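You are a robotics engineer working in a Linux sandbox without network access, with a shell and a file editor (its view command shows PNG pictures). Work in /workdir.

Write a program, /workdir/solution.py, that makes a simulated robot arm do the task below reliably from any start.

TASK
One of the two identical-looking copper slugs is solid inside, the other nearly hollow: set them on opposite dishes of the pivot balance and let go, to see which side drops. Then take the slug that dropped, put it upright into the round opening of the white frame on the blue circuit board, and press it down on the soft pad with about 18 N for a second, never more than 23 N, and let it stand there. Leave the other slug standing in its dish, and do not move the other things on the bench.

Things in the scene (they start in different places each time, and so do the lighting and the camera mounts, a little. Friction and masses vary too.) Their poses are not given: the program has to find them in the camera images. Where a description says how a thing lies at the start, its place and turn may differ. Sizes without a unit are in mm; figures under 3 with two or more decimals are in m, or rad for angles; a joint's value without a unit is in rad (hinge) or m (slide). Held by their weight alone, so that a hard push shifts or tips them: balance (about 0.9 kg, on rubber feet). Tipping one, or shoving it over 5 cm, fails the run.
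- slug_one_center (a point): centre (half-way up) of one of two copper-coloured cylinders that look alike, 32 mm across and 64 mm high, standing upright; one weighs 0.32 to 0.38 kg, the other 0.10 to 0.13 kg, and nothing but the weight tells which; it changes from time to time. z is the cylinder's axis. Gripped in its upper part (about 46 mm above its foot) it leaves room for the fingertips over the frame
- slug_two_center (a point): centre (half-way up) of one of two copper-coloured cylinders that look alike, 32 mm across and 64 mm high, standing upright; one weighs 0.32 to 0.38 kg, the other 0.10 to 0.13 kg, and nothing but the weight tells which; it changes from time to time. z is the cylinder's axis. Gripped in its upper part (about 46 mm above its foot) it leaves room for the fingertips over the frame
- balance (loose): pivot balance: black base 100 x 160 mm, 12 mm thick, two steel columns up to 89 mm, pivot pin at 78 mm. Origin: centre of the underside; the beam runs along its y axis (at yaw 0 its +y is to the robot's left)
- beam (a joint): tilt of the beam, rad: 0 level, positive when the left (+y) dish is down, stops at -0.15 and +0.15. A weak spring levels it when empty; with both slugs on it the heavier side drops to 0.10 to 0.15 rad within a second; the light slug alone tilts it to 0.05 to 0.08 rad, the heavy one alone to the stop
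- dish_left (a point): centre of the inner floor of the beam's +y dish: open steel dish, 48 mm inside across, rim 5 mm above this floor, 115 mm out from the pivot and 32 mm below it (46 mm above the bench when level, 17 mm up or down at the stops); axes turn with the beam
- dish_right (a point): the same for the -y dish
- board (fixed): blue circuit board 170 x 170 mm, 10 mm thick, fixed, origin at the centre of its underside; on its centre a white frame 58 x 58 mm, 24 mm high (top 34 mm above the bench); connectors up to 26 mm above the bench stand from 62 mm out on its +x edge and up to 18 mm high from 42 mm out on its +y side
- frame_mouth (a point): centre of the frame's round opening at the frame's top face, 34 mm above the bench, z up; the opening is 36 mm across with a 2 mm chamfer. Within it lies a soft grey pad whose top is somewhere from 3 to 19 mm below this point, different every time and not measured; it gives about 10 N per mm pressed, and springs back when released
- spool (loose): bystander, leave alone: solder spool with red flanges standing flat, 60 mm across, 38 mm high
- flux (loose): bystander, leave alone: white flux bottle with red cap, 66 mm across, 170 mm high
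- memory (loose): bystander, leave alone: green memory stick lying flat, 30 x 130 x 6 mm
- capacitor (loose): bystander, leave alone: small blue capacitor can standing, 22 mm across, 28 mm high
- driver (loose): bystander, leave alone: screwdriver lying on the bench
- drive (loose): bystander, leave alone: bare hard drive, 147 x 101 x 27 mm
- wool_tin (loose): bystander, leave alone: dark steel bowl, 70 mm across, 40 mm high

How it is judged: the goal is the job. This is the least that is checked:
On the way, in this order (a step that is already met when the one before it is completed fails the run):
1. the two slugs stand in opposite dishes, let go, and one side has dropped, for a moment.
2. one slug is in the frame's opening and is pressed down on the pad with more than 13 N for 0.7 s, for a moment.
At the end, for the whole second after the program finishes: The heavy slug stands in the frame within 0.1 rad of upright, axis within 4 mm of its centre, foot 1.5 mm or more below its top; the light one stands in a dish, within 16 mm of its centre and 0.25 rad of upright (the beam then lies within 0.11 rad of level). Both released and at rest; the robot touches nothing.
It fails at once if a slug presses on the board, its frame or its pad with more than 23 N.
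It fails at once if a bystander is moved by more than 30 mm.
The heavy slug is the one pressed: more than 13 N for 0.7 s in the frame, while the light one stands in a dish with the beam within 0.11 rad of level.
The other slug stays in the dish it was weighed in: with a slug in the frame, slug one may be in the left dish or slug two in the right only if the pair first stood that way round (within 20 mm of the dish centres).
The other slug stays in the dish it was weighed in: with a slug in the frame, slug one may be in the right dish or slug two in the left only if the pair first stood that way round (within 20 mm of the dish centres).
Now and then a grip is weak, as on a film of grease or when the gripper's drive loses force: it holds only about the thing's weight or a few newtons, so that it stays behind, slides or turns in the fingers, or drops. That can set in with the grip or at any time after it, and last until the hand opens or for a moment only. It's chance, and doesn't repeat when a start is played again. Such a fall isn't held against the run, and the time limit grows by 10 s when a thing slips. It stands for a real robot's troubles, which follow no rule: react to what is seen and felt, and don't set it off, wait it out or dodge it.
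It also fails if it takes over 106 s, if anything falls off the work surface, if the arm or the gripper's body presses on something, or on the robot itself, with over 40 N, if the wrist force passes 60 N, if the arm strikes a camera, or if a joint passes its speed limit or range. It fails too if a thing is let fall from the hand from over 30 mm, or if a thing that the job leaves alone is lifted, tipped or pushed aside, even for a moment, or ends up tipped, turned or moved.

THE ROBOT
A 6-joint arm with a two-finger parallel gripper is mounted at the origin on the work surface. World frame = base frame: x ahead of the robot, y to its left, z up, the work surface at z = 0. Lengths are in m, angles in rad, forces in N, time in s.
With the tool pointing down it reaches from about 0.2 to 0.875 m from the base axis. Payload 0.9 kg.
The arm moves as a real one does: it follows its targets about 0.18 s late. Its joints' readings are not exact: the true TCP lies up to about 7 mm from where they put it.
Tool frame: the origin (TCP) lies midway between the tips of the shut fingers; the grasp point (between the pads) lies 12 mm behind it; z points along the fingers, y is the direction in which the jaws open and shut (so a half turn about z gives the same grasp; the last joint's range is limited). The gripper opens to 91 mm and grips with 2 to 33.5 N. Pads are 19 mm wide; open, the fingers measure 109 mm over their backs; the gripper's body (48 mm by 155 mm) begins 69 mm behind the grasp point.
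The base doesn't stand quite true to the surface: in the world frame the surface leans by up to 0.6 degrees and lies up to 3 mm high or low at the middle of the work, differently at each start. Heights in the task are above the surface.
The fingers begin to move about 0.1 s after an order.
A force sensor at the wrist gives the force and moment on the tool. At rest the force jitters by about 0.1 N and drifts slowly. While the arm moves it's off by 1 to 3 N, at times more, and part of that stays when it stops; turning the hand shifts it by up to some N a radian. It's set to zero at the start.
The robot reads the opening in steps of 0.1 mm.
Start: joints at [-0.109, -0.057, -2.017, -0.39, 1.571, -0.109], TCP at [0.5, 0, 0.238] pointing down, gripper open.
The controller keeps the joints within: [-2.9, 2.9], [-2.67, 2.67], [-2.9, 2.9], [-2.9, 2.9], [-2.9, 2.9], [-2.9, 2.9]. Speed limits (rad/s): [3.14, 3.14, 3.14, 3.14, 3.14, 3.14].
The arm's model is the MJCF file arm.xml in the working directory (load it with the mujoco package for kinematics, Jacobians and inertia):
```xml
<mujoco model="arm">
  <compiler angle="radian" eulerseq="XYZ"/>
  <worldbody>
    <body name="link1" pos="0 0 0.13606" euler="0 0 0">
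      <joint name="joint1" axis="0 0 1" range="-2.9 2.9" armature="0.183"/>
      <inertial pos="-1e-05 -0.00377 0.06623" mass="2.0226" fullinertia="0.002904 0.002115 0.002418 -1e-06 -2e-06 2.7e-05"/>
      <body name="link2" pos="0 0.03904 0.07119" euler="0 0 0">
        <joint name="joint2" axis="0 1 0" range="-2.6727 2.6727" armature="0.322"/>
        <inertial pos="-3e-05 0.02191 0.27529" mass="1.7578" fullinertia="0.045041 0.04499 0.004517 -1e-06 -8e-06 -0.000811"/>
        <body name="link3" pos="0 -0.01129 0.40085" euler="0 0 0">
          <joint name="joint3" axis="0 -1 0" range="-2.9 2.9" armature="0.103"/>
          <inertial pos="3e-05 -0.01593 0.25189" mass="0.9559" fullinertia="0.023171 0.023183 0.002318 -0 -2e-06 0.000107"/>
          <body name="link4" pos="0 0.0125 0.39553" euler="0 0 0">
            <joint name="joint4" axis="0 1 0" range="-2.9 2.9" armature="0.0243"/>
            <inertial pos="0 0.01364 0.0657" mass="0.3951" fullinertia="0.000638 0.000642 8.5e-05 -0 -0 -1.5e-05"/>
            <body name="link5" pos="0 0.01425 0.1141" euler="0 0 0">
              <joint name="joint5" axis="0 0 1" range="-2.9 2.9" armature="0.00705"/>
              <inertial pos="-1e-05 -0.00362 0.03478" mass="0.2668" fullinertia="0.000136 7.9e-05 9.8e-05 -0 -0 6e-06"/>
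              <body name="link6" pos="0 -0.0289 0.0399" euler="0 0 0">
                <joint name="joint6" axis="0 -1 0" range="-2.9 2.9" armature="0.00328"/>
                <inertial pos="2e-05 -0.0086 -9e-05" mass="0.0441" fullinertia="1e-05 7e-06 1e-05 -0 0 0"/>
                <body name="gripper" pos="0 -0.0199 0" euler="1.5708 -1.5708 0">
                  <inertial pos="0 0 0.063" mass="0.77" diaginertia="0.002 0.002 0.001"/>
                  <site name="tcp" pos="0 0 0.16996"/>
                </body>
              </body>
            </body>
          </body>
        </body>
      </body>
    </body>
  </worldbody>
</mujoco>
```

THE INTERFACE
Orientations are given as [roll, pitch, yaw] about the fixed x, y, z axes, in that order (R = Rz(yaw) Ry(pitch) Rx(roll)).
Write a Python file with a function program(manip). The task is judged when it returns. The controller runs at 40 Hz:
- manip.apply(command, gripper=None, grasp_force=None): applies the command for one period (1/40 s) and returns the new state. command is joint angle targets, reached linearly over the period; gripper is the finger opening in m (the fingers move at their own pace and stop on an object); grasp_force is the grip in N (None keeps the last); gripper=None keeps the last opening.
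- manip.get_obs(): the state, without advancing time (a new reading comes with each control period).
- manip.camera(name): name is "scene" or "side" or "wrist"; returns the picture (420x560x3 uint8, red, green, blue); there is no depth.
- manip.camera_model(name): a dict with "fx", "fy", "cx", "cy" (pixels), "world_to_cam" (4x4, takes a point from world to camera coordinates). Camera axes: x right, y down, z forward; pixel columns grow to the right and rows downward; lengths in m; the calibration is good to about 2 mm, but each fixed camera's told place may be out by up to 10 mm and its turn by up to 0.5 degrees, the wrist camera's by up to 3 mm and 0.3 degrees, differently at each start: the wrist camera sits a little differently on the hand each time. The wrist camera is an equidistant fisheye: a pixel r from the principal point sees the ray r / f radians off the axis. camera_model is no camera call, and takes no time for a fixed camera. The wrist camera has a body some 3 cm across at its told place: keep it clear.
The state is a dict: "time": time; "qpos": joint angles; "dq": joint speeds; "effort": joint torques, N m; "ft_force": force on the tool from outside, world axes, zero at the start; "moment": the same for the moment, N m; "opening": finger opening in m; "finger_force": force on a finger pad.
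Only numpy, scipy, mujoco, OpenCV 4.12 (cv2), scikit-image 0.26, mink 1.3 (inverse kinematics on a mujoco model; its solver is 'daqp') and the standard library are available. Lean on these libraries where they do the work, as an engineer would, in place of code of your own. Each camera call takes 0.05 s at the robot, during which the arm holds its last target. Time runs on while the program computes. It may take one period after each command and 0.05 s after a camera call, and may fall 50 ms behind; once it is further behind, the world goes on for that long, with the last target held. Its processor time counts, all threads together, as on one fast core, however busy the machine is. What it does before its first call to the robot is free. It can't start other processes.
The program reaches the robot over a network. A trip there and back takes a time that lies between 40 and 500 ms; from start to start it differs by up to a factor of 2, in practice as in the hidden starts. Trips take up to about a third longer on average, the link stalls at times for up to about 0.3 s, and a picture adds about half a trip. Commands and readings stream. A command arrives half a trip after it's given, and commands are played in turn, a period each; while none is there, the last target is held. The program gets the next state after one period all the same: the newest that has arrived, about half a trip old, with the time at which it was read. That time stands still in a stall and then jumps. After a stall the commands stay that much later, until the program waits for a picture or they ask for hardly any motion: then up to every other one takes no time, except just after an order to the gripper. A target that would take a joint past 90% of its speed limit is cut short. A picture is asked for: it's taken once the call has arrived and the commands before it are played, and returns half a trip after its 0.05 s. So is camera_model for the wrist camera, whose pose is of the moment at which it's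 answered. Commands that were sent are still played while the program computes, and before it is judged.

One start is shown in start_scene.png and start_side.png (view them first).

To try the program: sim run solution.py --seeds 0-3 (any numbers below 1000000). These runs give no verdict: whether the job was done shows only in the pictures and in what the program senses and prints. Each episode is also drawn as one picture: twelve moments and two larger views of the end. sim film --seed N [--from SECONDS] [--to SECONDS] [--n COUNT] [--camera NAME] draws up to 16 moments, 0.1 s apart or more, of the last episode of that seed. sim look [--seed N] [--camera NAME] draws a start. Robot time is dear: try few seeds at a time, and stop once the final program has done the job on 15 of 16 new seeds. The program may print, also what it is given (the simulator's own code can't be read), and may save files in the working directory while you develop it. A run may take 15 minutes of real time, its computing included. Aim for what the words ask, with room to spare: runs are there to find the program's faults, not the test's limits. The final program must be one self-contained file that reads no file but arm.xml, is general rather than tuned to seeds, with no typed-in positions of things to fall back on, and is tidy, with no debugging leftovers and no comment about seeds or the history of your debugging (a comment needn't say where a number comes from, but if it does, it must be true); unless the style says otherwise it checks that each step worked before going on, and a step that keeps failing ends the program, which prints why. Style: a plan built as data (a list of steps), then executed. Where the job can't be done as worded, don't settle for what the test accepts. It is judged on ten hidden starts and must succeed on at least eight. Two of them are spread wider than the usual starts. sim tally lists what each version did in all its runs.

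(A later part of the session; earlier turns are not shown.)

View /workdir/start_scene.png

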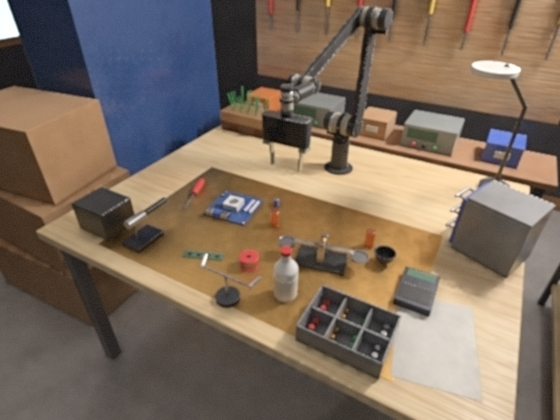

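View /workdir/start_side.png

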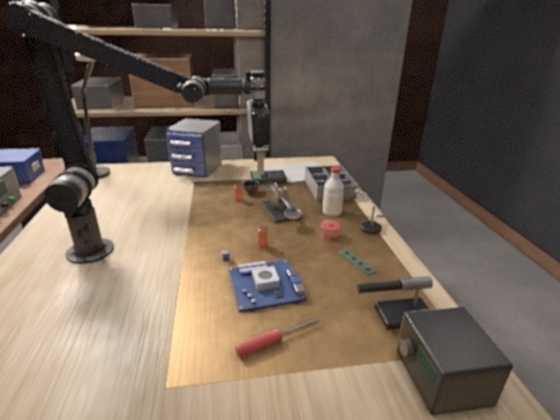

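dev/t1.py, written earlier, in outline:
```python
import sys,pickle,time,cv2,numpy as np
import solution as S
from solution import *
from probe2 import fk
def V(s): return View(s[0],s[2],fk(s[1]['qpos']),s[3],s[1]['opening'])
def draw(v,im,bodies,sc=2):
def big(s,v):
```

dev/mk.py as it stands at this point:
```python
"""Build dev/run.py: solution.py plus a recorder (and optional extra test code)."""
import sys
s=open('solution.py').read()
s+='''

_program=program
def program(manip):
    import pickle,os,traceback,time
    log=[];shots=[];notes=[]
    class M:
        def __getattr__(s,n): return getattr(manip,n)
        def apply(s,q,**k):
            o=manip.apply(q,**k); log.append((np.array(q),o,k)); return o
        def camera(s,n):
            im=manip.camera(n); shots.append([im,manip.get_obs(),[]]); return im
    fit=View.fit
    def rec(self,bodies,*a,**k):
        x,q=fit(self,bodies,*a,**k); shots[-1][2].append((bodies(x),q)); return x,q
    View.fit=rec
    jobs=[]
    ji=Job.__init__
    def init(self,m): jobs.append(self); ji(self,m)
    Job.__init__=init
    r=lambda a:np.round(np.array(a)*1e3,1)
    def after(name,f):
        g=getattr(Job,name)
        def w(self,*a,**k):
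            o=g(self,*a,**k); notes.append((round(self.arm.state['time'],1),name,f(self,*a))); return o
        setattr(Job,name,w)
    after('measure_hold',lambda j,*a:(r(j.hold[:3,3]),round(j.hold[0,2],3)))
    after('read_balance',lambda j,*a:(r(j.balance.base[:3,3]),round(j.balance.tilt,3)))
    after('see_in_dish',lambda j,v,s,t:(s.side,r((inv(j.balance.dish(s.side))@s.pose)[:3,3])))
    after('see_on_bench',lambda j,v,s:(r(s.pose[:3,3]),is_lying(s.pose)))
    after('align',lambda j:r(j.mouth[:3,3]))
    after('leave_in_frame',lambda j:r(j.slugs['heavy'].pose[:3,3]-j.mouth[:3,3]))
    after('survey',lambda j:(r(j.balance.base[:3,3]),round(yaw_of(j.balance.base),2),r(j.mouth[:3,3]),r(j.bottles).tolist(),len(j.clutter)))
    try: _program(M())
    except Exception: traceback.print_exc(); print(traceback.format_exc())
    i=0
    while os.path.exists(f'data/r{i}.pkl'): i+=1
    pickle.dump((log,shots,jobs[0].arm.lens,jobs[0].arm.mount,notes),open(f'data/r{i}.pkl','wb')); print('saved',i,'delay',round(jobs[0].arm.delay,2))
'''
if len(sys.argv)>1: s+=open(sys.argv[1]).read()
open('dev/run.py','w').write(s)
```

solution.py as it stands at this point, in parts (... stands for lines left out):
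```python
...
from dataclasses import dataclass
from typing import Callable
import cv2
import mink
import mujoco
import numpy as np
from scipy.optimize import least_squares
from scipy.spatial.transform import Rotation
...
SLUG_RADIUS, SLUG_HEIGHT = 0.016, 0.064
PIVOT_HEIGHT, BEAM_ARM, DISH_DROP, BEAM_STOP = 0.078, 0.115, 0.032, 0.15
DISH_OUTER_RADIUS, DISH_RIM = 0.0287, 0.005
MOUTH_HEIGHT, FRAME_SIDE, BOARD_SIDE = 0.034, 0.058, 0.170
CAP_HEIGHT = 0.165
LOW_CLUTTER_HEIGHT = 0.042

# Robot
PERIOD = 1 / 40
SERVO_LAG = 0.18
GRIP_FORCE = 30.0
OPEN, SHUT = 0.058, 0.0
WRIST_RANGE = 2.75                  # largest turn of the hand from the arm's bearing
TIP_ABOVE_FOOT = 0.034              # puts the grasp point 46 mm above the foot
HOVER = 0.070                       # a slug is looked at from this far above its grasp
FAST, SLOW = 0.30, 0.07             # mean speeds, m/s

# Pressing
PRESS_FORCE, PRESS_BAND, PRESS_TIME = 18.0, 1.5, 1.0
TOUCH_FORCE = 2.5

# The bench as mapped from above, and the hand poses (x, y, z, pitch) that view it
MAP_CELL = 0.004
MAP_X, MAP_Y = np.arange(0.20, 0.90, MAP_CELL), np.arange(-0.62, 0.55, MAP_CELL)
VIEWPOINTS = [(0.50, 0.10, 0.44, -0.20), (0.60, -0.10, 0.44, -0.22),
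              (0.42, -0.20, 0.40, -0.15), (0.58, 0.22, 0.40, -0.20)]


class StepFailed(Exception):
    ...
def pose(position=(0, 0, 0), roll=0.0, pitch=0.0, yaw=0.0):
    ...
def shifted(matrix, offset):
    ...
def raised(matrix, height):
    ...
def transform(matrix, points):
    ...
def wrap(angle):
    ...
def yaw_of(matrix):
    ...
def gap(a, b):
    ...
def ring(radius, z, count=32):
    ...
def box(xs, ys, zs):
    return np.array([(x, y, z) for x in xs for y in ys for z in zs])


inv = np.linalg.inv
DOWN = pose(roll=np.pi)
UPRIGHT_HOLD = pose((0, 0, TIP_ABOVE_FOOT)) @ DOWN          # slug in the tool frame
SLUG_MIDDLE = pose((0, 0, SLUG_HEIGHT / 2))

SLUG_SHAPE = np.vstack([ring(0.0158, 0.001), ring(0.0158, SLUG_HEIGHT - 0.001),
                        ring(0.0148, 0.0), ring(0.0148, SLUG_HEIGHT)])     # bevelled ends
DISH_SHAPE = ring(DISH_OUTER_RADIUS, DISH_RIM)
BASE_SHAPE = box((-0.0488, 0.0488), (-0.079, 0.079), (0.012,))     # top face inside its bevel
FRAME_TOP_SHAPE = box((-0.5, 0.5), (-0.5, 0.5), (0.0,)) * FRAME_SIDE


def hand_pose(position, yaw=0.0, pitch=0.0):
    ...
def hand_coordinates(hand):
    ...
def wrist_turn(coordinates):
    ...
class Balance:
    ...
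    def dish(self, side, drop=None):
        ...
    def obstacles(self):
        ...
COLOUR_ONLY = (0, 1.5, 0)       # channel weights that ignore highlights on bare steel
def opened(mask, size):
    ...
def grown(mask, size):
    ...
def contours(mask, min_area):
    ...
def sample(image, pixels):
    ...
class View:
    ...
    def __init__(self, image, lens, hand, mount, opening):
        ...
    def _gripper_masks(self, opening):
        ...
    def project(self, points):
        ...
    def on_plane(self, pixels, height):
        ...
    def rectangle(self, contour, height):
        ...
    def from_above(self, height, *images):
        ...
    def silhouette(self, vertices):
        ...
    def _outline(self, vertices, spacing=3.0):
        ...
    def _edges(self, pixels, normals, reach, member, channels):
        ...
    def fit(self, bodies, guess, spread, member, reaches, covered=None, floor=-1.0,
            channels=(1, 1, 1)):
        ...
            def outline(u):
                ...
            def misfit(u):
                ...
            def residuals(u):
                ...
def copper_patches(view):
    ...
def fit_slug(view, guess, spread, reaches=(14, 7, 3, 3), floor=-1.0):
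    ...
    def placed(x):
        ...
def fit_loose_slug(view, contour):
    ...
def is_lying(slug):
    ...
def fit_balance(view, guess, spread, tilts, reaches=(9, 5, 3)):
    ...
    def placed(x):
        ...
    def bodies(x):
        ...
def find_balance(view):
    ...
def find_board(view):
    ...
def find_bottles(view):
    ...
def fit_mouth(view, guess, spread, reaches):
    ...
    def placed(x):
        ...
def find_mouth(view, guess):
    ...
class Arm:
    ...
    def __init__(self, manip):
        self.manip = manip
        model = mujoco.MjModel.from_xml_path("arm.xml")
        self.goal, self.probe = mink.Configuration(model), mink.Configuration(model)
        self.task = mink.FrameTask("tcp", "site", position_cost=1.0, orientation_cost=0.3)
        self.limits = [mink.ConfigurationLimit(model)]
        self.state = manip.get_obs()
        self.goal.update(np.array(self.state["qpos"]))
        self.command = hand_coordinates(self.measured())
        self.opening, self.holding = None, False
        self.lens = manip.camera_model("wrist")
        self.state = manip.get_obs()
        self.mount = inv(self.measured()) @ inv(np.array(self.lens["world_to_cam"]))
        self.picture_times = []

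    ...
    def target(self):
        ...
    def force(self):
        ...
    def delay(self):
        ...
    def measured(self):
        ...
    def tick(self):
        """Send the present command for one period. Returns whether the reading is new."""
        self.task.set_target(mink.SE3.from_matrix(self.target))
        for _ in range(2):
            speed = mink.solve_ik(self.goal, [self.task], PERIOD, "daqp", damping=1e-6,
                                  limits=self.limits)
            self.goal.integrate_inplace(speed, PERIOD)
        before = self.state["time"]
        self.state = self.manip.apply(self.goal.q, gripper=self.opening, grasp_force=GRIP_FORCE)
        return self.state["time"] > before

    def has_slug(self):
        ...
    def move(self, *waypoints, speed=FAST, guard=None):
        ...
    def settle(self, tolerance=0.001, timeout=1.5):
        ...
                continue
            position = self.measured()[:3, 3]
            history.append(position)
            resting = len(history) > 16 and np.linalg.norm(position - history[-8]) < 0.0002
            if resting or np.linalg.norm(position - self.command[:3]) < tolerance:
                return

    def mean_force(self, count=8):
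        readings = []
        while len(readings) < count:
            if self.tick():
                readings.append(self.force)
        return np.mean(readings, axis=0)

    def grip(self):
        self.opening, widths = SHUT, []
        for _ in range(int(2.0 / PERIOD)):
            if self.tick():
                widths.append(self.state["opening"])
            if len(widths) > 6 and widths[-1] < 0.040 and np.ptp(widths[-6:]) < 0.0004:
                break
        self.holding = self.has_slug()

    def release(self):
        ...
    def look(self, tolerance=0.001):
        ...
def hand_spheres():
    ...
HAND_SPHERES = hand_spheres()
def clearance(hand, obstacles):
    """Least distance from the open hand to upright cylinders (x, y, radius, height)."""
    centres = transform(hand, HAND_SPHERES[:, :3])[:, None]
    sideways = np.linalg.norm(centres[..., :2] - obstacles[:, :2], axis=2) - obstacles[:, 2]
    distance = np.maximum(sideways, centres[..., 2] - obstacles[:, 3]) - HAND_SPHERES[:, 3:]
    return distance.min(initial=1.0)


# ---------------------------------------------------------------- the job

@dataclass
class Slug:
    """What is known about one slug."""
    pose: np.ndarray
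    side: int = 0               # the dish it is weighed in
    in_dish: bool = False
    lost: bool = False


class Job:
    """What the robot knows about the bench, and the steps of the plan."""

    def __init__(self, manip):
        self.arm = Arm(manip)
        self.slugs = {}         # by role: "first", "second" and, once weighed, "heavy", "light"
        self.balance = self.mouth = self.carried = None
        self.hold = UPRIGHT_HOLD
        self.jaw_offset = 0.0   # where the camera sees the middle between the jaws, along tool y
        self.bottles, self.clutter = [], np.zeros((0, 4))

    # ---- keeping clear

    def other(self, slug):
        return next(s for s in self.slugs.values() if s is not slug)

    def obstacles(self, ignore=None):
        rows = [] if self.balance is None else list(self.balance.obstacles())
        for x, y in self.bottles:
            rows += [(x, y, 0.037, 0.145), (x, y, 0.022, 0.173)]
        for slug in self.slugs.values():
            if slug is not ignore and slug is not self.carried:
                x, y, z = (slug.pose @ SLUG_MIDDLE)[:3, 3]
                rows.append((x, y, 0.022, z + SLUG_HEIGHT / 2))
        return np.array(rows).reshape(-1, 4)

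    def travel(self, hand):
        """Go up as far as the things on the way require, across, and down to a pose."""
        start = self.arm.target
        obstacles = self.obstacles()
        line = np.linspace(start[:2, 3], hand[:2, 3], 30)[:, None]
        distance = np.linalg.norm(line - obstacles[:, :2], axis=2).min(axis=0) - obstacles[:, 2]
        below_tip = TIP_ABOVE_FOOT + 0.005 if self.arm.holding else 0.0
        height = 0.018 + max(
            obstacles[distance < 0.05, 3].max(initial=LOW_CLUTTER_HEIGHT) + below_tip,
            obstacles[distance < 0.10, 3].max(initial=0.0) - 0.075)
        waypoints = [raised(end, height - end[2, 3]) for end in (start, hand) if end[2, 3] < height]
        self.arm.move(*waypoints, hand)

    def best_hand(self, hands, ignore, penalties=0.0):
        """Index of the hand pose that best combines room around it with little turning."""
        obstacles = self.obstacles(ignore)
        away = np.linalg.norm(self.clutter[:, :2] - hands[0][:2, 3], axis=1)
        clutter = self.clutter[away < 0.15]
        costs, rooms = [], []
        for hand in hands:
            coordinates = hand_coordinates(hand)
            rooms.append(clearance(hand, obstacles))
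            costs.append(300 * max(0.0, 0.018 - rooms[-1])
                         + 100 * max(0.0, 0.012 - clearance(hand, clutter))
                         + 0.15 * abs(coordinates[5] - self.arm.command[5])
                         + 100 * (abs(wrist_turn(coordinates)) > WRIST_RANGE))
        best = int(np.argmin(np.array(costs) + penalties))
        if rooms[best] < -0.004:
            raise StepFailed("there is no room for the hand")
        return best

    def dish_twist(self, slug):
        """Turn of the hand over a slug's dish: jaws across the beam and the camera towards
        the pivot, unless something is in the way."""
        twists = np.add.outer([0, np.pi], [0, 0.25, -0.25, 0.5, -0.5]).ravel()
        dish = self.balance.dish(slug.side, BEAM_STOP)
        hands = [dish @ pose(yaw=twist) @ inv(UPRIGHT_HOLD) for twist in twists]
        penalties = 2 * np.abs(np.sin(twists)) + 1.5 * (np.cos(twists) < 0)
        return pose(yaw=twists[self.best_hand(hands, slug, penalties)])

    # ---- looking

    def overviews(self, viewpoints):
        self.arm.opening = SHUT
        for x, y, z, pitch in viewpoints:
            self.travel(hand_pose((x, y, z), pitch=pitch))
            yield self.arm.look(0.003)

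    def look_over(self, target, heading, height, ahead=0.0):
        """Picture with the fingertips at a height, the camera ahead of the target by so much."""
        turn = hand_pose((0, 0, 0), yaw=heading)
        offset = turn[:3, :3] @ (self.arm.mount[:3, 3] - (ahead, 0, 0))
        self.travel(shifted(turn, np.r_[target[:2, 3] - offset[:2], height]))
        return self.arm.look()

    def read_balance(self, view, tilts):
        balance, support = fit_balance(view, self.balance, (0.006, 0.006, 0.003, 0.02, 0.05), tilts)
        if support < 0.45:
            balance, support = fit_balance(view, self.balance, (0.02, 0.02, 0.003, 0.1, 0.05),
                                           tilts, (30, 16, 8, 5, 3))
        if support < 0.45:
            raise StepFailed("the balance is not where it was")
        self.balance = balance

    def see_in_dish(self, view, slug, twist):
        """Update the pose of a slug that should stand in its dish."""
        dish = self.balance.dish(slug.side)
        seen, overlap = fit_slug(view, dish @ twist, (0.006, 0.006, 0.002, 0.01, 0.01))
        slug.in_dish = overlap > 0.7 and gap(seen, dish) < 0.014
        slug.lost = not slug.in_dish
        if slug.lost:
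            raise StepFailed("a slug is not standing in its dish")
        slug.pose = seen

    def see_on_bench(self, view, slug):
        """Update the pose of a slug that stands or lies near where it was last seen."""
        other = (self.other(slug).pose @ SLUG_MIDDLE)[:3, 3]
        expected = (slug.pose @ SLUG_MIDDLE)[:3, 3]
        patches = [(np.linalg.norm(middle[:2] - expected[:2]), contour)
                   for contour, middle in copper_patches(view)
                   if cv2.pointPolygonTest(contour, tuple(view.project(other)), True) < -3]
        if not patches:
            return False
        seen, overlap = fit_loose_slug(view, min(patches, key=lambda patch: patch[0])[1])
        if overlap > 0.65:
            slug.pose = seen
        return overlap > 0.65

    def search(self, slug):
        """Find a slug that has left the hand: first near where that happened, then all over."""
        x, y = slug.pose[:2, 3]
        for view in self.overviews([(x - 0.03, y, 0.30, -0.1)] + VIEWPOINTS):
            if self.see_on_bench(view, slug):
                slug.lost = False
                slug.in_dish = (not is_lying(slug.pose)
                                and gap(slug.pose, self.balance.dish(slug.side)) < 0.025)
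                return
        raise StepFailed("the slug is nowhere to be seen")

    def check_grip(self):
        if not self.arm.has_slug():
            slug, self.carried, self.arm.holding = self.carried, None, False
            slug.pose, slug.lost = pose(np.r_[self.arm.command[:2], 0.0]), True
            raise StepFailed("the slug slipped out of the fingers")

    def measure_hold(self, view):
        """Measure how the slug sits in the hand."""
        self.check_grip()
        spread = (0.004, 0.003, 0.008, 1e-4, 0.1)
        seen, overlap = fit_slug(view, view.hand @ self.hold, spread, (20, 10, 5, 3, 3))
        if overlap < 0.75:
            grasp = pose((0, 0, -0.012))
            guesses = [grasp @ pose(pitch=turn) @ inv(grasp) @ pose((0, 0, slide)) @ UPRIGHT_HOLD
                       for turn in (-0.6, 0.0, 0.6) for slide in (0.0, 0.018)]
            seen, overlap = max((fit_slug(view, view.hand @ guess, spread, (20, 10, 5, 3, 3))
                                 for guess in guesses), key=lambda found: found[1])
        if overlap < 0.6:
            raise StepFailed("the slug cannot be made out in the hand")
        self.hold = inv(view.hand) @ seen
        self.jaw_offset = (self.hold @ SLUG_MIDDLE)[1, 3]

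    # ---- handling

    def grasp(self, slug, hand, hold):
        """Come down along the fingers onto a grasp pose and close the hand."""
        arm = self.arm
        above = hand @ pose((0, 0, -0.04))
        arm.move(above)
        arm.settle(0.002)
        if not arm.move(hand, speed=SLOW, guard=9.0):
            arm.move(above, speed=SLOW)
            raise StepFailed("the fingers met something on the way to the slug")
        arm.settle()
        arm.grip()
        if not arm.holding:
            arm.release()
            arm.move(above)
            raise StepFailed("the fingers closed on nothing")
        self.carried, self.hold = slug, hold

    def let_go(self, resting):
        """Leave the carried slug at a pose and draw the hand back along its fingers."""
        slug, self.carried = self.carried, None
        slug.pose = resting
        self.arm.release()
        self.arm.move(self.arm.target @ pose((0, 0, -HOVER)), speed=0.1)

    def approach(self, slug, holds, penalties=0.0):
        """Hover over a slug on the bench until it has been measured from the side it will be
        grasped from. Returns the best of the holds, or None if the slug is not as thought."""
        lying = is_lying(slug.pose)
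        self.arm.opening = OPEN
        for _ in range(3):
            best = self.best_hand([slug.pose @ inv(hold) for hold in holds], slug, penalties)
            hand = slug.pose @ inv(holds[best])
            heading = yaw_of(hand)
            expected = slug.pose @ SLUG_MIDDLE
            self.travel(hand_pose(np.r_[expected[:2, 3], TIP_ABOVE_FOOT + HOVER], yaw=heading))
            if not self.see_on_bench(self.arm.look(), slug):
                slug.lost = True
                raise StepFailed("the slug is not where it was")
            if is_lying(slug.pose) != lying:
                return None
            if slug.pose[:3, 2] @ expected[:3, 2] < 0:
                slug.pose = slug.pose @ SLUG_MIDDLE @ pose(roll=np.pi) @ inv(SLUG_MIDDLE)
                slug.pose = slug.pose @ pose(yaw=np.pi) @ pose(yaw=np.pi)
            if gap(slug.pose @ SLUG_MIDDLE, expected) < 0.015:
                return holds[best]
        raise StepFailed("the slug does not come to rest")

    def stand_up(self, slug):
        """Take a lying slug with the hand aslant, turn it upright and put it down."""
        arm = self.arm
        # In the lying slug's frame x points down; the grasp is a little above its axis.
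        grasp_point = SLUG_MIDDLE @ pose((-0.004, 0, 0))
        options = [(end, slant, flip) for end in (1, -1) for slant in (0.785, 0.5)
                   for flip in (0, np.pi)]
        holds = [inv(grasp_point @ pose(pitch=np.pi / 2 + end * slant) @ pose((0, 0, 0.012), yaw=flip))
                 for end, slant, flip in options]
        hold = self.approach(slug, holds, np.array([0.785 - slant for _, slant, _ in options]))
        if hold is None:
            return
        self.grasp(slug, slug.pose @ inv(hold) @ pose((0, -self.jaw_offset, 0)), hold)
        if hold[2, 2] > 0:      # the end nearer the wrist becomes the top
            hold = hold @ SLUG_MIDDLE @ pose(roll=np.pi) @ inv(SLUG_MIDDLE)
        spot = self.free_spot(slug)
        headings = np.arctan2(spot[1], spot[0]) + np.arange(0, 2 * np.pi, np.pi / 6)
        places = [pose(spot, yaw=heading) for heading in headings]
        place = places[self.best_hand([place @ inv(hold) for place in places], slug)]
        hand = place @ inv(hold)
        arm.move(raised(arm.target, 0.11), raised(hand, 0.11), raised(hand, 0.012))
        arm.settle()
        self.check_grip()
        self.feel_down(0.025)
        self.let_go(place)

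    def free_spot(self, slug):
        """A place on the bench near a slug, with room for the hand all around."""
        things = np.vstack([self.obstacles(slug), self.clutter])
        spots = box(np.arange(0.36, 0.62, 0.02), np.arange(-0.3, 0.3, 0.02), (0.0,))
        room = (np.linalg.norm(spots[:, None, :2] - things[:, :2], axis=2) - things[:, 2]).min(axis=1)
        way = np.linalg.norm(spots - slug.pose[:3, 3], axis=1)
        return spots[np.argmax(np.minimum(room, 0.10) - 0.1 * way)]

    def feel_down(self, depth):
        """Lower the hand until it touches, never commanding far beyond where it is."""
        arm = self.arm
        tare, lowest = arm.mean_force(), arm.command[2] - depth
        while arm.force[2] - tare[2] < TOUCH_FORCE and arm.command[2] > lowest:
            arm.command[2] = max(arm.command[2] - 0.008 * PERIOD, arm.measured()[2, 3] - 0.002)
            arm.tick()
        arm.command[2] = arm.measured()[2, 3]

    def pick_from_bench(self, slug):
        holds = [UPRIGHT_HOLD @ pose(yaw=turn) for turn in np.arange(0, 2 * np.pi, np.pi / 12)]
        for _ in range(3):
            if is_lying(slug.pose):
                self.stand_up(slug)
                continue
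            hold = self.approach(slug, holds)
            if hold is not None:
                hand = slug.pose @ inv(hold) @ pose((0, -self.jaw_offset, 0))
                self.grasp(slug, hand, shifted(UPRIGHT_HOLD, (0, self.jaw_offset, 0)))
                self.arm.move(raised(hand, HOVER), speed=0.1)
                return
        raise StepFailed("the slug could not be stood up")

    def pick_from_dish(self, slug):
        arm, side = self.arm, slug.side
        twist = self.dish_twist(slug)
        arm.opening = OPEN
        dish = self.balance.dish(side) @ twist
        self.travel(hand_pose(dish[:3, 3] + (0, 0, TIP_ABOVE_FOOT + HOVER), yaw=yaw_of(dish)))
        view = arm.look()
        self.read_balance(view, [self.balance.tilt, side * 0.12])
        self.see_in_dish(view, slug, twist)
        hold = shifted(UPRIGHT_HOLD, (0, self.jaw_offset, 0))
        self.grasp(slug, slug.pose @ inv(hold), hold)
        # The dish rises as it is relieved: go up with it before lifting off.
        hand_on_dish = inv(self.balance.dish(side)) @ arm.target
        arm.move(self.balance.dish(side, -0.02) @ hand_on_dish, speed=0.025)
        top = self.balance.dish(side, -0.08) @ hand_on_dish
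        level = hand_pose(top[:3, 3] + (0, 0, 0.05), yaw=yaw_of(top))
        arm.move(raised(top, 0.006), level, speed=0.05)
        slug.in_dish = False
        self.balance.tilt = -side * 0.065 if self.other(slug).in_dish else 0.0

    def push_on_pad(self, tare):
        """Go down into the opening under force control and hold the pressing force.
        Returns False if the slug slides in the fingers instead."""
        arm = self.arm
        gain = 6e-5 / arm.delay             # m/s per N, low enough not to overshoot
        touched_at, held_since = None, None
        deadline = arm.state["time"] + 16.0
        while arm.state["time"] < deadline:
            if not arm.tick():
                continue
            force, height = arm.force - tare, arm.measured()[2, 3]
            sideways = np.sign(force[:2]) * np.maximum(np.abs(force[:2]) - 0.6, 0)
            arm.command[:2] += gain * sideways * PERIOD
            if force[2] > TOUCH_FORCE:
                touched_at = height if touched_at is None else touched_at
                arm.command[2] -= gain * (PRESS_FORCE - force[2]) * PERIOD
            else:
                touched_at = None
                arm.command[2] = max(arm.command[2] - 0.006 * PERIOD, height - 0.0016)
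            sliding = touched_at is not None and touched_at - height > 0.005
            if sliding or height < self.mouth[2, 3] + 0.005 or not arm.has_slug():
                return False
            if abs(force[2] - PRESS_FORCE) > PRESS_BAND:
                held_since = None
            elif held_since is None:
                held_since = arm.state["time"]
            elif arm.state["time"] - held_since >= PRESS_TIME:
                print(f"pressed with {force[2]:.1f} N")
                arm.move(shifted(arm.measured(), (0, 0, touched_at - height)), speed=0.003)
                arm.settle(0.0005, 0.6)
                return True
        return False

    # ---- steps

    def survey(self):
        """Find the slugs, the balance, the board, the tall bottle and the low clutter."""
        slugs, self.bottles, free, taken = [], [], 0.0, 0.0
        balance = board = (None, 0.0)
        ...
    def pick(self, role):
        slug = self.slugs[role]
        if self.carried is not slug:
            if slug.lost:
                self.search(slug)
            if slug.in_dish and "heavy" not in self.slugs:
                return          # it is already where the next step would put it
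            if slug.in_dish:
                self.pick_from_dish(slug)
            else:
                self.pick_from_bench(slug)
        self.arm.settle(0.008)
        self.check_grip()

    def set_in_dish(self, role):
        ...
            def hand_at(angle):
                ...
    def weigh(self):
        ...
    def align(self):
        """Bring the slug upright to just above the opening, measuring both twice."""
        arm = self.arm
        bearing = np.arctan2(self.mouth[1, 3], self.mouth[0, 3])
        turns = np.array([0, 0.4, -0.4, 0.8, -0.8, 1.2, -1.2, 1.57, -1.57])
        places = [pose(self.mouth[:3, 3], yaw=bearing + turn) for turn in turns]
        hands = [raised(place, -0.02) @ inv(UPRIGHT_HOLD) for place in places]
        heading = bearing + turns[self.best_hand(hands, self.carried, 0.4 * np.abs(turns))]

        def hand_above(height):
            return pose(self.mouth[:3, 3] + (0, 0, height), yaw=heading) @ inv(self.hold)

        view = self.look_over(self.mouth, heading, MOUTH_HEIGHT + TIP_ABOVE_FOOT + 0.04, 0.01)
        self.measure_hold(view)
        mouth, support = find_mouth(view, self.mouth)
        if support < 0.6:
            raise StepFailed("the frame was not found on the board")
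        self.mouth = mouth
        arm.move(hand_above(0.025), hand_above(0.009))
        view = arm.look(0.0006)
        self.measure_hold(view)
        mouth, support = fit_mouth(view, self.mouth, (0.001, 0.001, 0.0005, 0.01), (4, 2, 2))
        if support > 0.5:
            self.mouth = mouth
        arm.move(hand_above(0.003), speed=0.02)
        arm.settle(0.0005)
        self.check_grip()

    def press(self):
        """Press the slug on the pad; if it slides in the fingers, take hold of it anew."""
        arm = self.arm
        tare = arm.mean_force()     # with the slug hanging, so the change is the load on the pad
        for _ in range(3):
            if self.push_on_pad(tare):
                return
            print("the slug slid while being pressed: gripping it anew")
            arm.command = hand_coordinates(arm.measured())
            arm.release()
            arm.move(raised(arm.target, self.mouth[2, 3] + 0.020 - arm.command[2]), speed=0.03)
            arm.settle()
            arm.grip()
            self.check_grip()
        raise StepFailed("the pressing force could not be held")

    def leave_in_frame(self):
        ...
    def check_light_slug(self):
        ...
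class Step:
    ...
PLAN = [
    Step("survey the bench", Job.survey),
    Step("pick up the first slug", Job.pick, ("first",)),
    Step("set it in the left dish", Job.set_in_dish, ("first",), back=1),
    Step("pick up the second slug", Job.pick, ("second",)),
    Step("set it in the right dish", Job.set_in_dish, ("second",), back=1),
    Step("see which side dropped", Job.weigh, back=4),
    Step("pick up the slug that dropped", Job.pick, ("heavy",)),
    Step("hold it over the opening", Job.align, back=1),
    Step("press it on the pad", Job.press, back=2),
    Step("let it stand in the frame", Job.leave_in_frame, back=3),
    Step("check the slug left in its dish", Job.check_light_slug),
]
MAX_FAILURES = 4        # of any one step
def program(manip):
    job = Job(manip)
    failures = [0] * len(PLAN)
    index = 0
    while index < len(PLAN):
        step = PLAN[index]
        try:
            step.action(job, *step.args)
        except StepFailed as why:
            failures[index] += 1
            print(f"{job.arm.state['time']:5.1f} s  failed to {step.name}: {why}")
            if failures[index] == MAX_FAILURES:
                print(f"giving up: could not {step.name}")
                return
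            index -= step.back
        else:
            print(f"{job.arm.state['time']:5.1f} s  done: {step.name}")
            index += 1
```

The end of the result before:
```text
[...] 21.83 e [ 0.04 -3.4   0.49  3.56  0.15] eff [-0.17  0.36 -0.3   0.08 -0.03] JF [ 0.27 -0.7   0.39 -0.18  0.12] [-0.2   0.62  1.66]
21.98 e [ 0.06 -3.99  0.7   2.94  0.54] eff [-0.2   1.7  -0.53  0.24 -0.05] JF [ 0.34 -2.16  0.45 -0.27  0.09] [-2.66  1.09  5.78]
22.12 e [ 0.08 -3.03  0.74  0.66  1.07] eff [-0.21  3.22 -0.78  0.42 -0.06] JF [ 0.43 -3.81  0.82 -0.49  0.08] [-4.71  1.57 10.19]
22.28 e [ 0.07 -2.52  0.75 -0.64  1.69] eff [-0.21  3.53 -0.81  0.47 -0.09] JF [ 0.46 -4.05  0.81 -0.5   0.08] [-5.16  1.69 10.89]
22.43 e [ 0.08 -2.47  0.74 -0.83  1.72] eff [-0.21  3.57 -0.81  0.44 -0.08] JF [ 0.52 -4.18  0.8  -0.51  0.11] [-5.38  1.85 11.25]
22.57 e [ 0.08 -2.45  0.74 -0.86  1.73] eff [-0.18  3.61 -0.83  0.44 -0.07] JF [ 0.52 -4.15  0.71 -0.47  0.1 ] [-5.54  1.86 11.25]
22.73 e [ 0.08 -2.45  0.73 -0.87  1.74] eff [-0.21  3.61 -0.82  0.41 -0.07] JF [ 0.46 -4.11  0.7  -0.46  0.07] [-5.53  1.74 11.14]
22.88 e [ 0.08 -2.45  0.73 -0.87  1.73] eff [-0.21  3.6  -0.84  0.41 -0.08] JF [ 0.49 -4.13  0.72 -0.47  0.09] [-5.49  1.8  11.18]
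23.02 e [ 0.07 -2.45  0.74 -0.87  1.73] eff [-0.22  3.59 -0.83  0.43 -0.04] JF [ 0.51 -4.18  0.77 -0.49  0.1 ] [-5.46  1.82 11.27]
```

```bash
cd /workdir; cat > dev/t3.py <<'EOF'
from t1 import *
np.set_printoptions(precision=1,suppress=True,linewidth=200)
shots=pickle.load(open(f'data/p2_0.pkl','rb'))[1]
log,sh,lens,mount,notes=pickle.load(open('data/r0.pkl','rb'))
S.SLUG_SHAPE=np.vstack([ring(0.01575, 0.0015), ring(0.01575, SLUG_HEIGHT - 0.0015),ring(0.01425, 0.0), ring(0.01425, SLUG_HEIGHT)])
ss=[shots[k] for k in (2,3,4,5,6)]+[(sh[k][0],sh[k][1],lens,mount) for k in (3,6,10,11)]
for s in ss:
    for var in range(3):
        v=V(s)
        if var>=1:
            b,f=v._gripper_masks(s[1]['opening']); v.hidden=b|f
        if var==2:
            c=max(contours(v.copper&grown(v.silhouette(transform(v.hand@UPRIGHT_HOLD,S.SLUG_SHAPE)),9),10),key=len); v.copper=cv2.fillConvexPoly(v.copper.astype(np.uint8),cv2.convexHull(c),1)>0
        x,o=fit_slug(v,v.hand@UPRIGHT_HOLD,(0.004, 0.003, 0.008, 1e-4, 0.1),(20,10,5,3,3)); h=inv(v.hand)@x
        print(h[:3,3]*1e3,f'{h[0,2]:.3f} {o:.2f}',end=' | ')
    print()
for s in [shots[1]]+[(sh[k][0],sh[k][1],lens,mount) for k in (2,5)]:
    v=V(s); x,o=fit_loose_slug(v,copper_patches(v)[0][0]); print([fit_loose_slug(v,c)[0][:3,3]*1e3 for c,m in copper_patches(v)])
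EOF
python dev/t3.py
```

```text
[ 3.1  2.  32.6] -0.004 0.92 | [ 1.8  0.6 35.5] -0.017 0.95 | [ 1.9  1.2 36.3] -0.033 0.95 | 
[ 2.7  1.9 32.1] 0.012 0.91 | [ 1.1  1.2 38.2] -0.040 0.94 | [ 2.1  1.1 34.3] -0.005 0.95 | 
[ 3.1  1.3 30.7] 0.024 0.89 | [ 2.9  1.8 32.1] 0.008 0.91 | [ 2.7  1.4 32.2] 0.010 0.93 | 
[ 3.1  1.3 30.8] 0.019 0.92 | [ 3.4  0.6 30.2] 0.017 0.95 | [ 3.5  0.6 30. ] 0.018 0.97 | 
[ 3.1  1.4 30.6] 0.022 0.90 | [ 1.2  1.1 38. ] -0.042 0.94 | [ 2.8  0.7 31.4] 0.019 0.95 | 
[ 0.5 -1.1 28.4] 0.008 0.94 | [ 0.  -1.2 30.8] -0.019 0.96 | [ 0.5 -1.4 28.7] 0.002 0.97 | 
[ 1.1 -1.5 28.8] 0.020 0.93 | [ 0.1 -0.8 33.6] -0.032 0.97 | [ 0.3 -0.8 32.6] -0.021 0.98 | 
[ 0.6 -1.8 29.5] 0.050 0.87 | [-0.2 -1.3 33. ] 0.016 0.90 | [-0.1 -1.3 32.4] 0.022 0.94 | 
[ 0.3 -1.2 33.1] 0.007 0.89 | [-0.7 -0.9 37.3] -0.036 0.93 | [ 0.  -1.2 34.5] -0.010 0.97 | 
[array([458.1, -60.1,  -3.8])]
[array([510.6, 148. ,  -6. ]), array([588.4,  90.5,  -6.8])]
[array([590.1,  93. ,  -4.8])]
```

```bash
cd /workdir; python - <<'EOF'
s=open('solution.py').read()
def rep(a,b,n=1):
    global s
    assert s.count(a)>=1,a
    if n: assert s.count(a)==n,(a,s.count(a))
    s=s.replace(a,b)
def between(a,b,new):
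    global s
    i=s.index(a); j=s.index(b,i); s=s[:i]+new+s[j:]

rep("TOUCH_FORCE = 2.5\n","TOUCH_FORCE = 2.5\nFORCE_RATE = 6.0                    # N/s\nPAD_STIFFNESS = 1e4                 # N/m\n")
rep("GRIP_FORCE = 30.0\n","JOINT_STIFFNESS = np.array([750.0, 1400.0, 650.0, 300.0, 300.0, 300.0])    # N m/rad, rough\nGRIP_FORCE = 30.0\n")
rep("SLUG_MIDDLE = pose((0, 0, SLUG_HEIGHT / 2))\n","SLUG_MIDDLE = pose((0, 0, SLUG_HEIGHT / 2))\nEND_OVER_END = SLUG_MIDDLE @ pose(roll=np.pi) @ inv(SLUG_MIDDLE)\n")
rep("        self.opening, self.holding = None, False\n","        self.preload = np.zeros(6)      # added to the joint targets to push with\n        self.opening, self.holding = None, False\n")
rep('''        self.state = self.manip.apply(self.goal.q, gripper=self.opening, grasp_force=GRIP_FORCE)
        return''','''        self.state = self.manip.apply(self.goal.q + self.preload, gripper=self.opening,
                                      grasp_force=GRIP_FORCE)
        if self.holding and not self.has_slug():
            self.holding = False
            raise StepFailed("the slug slipped out of the fingers")
        return''')
rep('''    def mean_force(''','''    def give_way(self, force):
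        """Shift the joint targets so that the force on the tool falls by this much."""
        jacobian = self.probe.get_frame_jacobian("tcp", "site")[:3]
        self.preload += jacobian.T @ (self.measured()[:3, :3].T @ force) / JOINT_STIFFNESS

    def relax(self, duration=0.4):
        """Take back the preload and stay where the hand is."""
        self.command = hand_coordinates(self.measured())
        for share in np.linspace(1, 0, int(duration / PERIOD)):
            self.preload *= share
            self.tick()

    def mean_force(''')
rep('''        self.holding = self.has_slug()
''','''        self.holding = self.has_slug()
''')
between("    def check_grip(self):","    def measure_hold",'''    def take_stock(self):
        """After a failure: stop pushing, and note a slug that is no longer in the hand."""
        if self.arm.preload.any():
            self.arm.holding, self.arm.preload = self.arm.has_slug(), np.zeros(6)
        if self.carried and not self.arm.holding:
            slug, self.carried = self.carried, None
            slug.pose, slug.lost = pose(np.r_[self.arm.measured()[:2, 3], 0.0]), True

''')
rep("            self.arm.holding, self.arm.preload = self.arm.has_slug(), np.zeros(6)\n","XX"); rep("        if self.arm.preload.any():\nXX","        self.arm.preload[:] = 0\n")
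rep("        self.arm.settle(0.008)\n        self.check_grip()\n","        self.arm.settle(0.008)\n")
rep('''            arm.grip()
            self.check_grip()
''','''            arm.grip()
            if not arm.holding:
                raise StepFailed("the fingers closed on nothing")
''')
s=s.replace("            self.check_grip()\n","").replace("        self.check_grip()\n","")
rep("spread = (0.004, 0.003, 0.008, 1e-4, 0.1)","spread = (0.004, 0.003, 0.004, 1e-4, 0.03)")
rep("            failures[index] += 1\n","            failures[index] += 1\n            job.take_stock()\n")
between("                slug.pose = slug.pose @ SLUG_MIDDLE @ pose(roll","            if gap(slug.pose @ SLUG_MIDDLE, expected)","                slug.pose = slug.pose @ END_OVER_END\n")
rep("hold = hold @ SLUG_MIDDLE @ pose(roll=np.pi) @ inv(SLUG_MIDDLE)","hold = hold @ END_OVER_END")
rep("pose((-0.004, 0, 0))","pose((-0.005, 0, 0))")
rep('''            self.travel(hand_pose(np.r_[expected[:2, 3], TIP_ABOVE_FOOT + HOVER], yaw=heading))
''','''            height = max(slug.pose[2, 3], 0.0) + TIP_ABOVE_FOOT + HOVER
            self.travel(hand_pose(np.r_[expected[:2, 3], height], yaw=heading))
''')
rep('''            costs.append(300''','''            # Fingers that point away from the base bring the arm's wrist down to the bench.
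            outward = hand[:2, 2] @ hand[:2, 3] / np.linalg.norm(hand[:2, 3])
            turn = abs(wrist_turn(coordinates)) + 0.7 * np.linalg.norm(hand[:2, 2])
            costs.append(300''')
rep("+ 100 * (abs(wrist_turn(coordinates)) > WRIST_RANGE))","+ 30 * max(0.0, outward - 0.2) + 100 * (turn > WRIST_RANGE))")
rep("WRIST_RANGE = 2.75 ","WRIST_RANGE = 2.80 ")
between("    def push_on_pad(","    # ---- steps",'''    def push_on_pad(self, tare):
        """Go down into the opening under force control and hold the pressing force.
        Returns False if the slug slides in the fingers instead."""
        arm = self.arm
        gain = 0.45 / arm.delay             # 1/s, low enough not to overshoot
        touched_at, held_since = None, None
        deadline = arm.state["time"] + 14.0
        while arm.state["time"] < deadline:
            if not arm.tick():              # never push on without a new reading
                continue
            force, height = arm.force - tare, arm.measured()[2, 3]
            if force[2] > TOUCH_FORCE:
                touched_at = height if touched_at is None else touched_at
                excess = force - np.r_[np.clip(force[:2], -0.5, 0.5), PRESS_FORCE]
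                change = np.clip(gain * excess, -FORCE_RATE, FORCE_RATE) * PERIOD
                arm.give_way(change)
                arm.command[2] += change[2] / PAD_STIFFNESS
            else:
                touched_at = None
                arm.preload *= 0.9
                arm.command[2] = max(arm.command[2] - 0.006 * PERIOD, height - 0.0014)
            sliding = touched_at is not None and touched_at - height > 0.005
            if sliding or height < self.mouth[2, 3] + 0.005:
                break
            if abs(force[2] - PRESS_FORCE) > PRESS_BAND:
                held_since = None
            elif held_since is None:
                held_since = arm.state["time"]
            elif arm.state["time"] - held_since >= PRESS_TIME:
                print(f"pressed with {force[2]:.1f} N")
                return True
        return False

''')
rep('''            if self.push_on_pad(tare):
                return
            print("the slug slid while being pressed: gripping it anew")
            arm.command = hand_coordinates(arm.measured())
''','''            pressed = self.push_on_pad(tare)
            arm.relax()
            if pressed:
                arm.move(raised(arm.target, 0.002))
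                arm.settle(0.0005, 0.4)
                return
            print("the slug slid while being pressed: gripping it anew")
''')
rep("arm.move(hand_above(0.025), hand_above(0.009))","arm.move(hand_above(0.025), hand_above(0.011))")
rep("arm.move(hand_above(0.003), speed=0.02)","arm.move(hand_above(0.005), speed=0.02)")
rep('''        if not arm.holding:
            arm.release()
            arm.move(above)
            raise StepFailed("the fingers closed on nothing")
''','''        if not arm.holding or arm.state["finger_force"] < 0.6 * GRIP_FORCE:
            arm.release()
            arm.move(above, hand @ pose((0, 0, -HOVER)))
            raise StepFailed("the fingers have no firm grip")
''')
rep('''np.ptp(widths[-6:]) < 0.0004:''','''np.ptp(widths[-6:]) < 0.0004:''')
open('solution.py','w').write(s)
m=open('dev/mk.py').read()
m=m.replace("    try: _program(M())","""    import sys
    g=globals(); g['PLAN']=[Step(s.name,getattr(Job,s.action.__name__),s.args,s.back) for s in PLAN]
    try: _program(M())""").replace("print('saved',i,","""
    ff=[(round(o['time'],1),round(o['finger_force'],1)) for (q,o,k),(q2,o2,k2) in zip(log[1:],log) if k['gripper']==0 and o2['finger_force']>25 and o['finger_force']<25]
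    for n in notes:
        if n[1] in ('measure_hold','leave_in_frame','survey'): print('   ',*n)
    print('weak',ff); print('saved',i,""").replace("'wb')); \n","'wb'))\n")
open('dev/mk.py','w').write(m)
EOF
python dev/mk.py; sim run dev/run.py --seeds 2-5
```

```text
seed 2: ran (63.83 s, 0.51 s of it while the program computed)
  peaks (forces smoothed over 0.04 s; joint_speed as a share of its limit): {'wrist_N': 14.42, 'joint_speed': 0.72}
  printed:
      3.2 s  done: survey the bench
      8.7 s  done: pick up the first slug
     15.6 s  done: set it in the left dish
     21.3 s  done: pick up the second slug
     28.8 s  done: set it in the right dish
    the left side dropped, by 0.138 rad
     31.0 s  done: see which side dropped
     33.2 s  failed to pick up the slug that dropped: a slug is not standing in its dish
     42.0 s  done: pick up the slug that dropped
     47.7 s  done: hold it over the opening
    pressed with 17.9 N
     58.4 s  done: press it on the pad
     60.3 s  done: let it stand in the frame
     62.4 s  done: check the slug left in its dish
        3.2 survey (array([598.7, 164.7,  -4.2]), np.float64(-0.22), array([ 597.4, -158.8,   34. ]), [[752.9, 140.4], [718.2, -69.8], [754.2, 141.3]], 2647)
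        11.4 measure_hold (array([ 0.5,  1.2, 30.6]), np.float64(0.009))
        24.8 measure_hold (array([ 0.2,  1.5, 30.6]), np.float64(0.004))
        45.7 measure_hold (array([ 1.4,  1.3, 29.4]), np.float64(0.007))
        47.0 measure_hold (array([ 2.1,  1.2, 29. ]), np.float64(-0.002))
        60.3 leave_in_frame [  0.6  -0.2 -18. ]
    weak []
    saved 3 delay 0.34
seed 3: ran (58.11 s, 0.23 s of it while the program computed)
  peaks (forces smoothed over 0.04 s; joint_speed as a share of its limit): {'wrist_N': 14.03, 'joint_speed': 0.71}
  printed:
      3.3 s  done: survey the bench
      8.8 s  done: pick up the first slug
     15.7 s  done: set it in the left dish
     21.2 s  done: pick up the second slug
     28.4 s  done: set it in the right dish
    the left side dropped, by 0.141 rad
     30.4 s  done: see which side dropped
     37.2 s  done: pick up the slug that dropped
     42.9 s  done: hold it over the opening
    pressed with 17.7 N
     52.3 s  done: press it on the pad
     54.2 s  done: let it stand in the frame
     56.6 s  done: check the slug left in its dish
        3.3 survey (array([542.6, 223.1,  -4.1]), np.float64(0.03), array([ 430.8, -227. ,   34. ]), [[765.6, 95.6]], 2636)
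        11.5 measure_hold (array([ 0.7,  0.7, 29.4]), np.float64(0.039))
        24.5 measure_hold (array([ 0.9,  0.6, 27.9]), np.float64(0.039))
        40.6 measure_hold (array([ 0.7,  0.8, 29.2]), np.float64(0.024))
        42.1 measure_hold (array([ 2. ,  0.7, 26.5]), np.float64(0.037))
        54.2 leave_in_frame [  0.7  -0.5 -12.8]
    weak []
    saved 2 delay 0.34
seed 4: ran (49.34 s, 0.38 s of it while the program computed)
  peaks (forces smoothed over 0.04 s; joint_speed as a share of its limit): {'wrist_N': 4.64, 'joint_speed': 0.7}
  printed:
      3.4 s  done: survey the bench
      9.4 s  done: pick up the first slug
     16.4 s  done: set it in the left dish
     21.9 s  done: pick up the second slug
     29.4 s  done: set it in the right dish
    the left side dropped, by 0.152 rad
     31.6 s  done: see which side dropped
     33.8 s  failed to pick up the slug that dropped: a slug is not standing in its dish
     38.6 s  failed to pick up the slug that dropped: a slug is not standing in its dish
     43.3 s  failed to pick up the slug that dropped: a slug is not standing in its dish
     47.9 s  failed to pick up the slug that dropped: a slug is not standing in its dish
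    giving up: could not pick up the slug that dropped
        3.4 survey (array([598.7, 228.5,  -3.5]), np.float64(-0.21), array([ 522.6, -272.3,   34. ]), [[790.9, 126.8]], 2611)
        12.0 measure_hold (array([ 2.7,  0.8, 25.3]), np.float64(0.02))
        25.4 measure_hold (array([ 2.2,  1.3, 27.8]), np.float64(-0.012))
    weak []
    saved 1 delay 0.36
seed 5: ran (56.13 s, 0.48 s of it while the program computed)
  peaks (forces smoothed over 0.04 s; joint_speed as a share of its limit): {'wrist_N': 14.33, 'joint_speed': 0.73}
  printed:
      3.2 s  done: survey the bench
      9.1 s  done: pick up the first slug
     15.3 s  done: set it in the left dish
     20.4 s  done: pick up the second slug
     28.3 s  done: set it in the right dish
    the left side dropped, by 0.152 rad
     30.5 s  done: see which side dropped
     37.0 s  done: pick up the slug that dropped
     42.3 s  done: hold it over the opening
    pressed with 18.1 N
     50.8 s  done: press it on the pad
     52.6 s  done: let it stand in the frame
     54.6 s  done: check the slug left in its dish
        3.2 survey (array([651.1, 114.2,  -2.8]), np.float64(-0.12), array([ 479.5, -205.2,   34. ]), [[778.9, 146.9]], 2808)
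        11.2 measure_hold (array([ 2.8,  1.9, 25.5]), np.float64(0.001))
        24.4 measure_hold (array([ 1. ,  2. , 30.3]), np.float64(0.004))
        40.3 measure_hold (array([ 2.6,  1.5, 29.4]), np.float64(0.017))
        41.7 measure_hold (array([ 3.2,  1.6, 29.6]), np.float64(-0.0))
        52.6 leave_in_frame [  0.5  -0.2 -10.4]
    weak [(19.5, 22.5), (35.1, 22.4)]
    saved 4 delay 0.33
seed 2 drawn, picture: /workdir/pics/film_9_2.png
seed 3 drawn, picture: /workdir/pics/film_9_3.png
seed 4 drawn, picture: /workdir/pics/film_9_4.png
seed 5 drawn, picture: /workdir/pics/film_9_5.png
4 run
```

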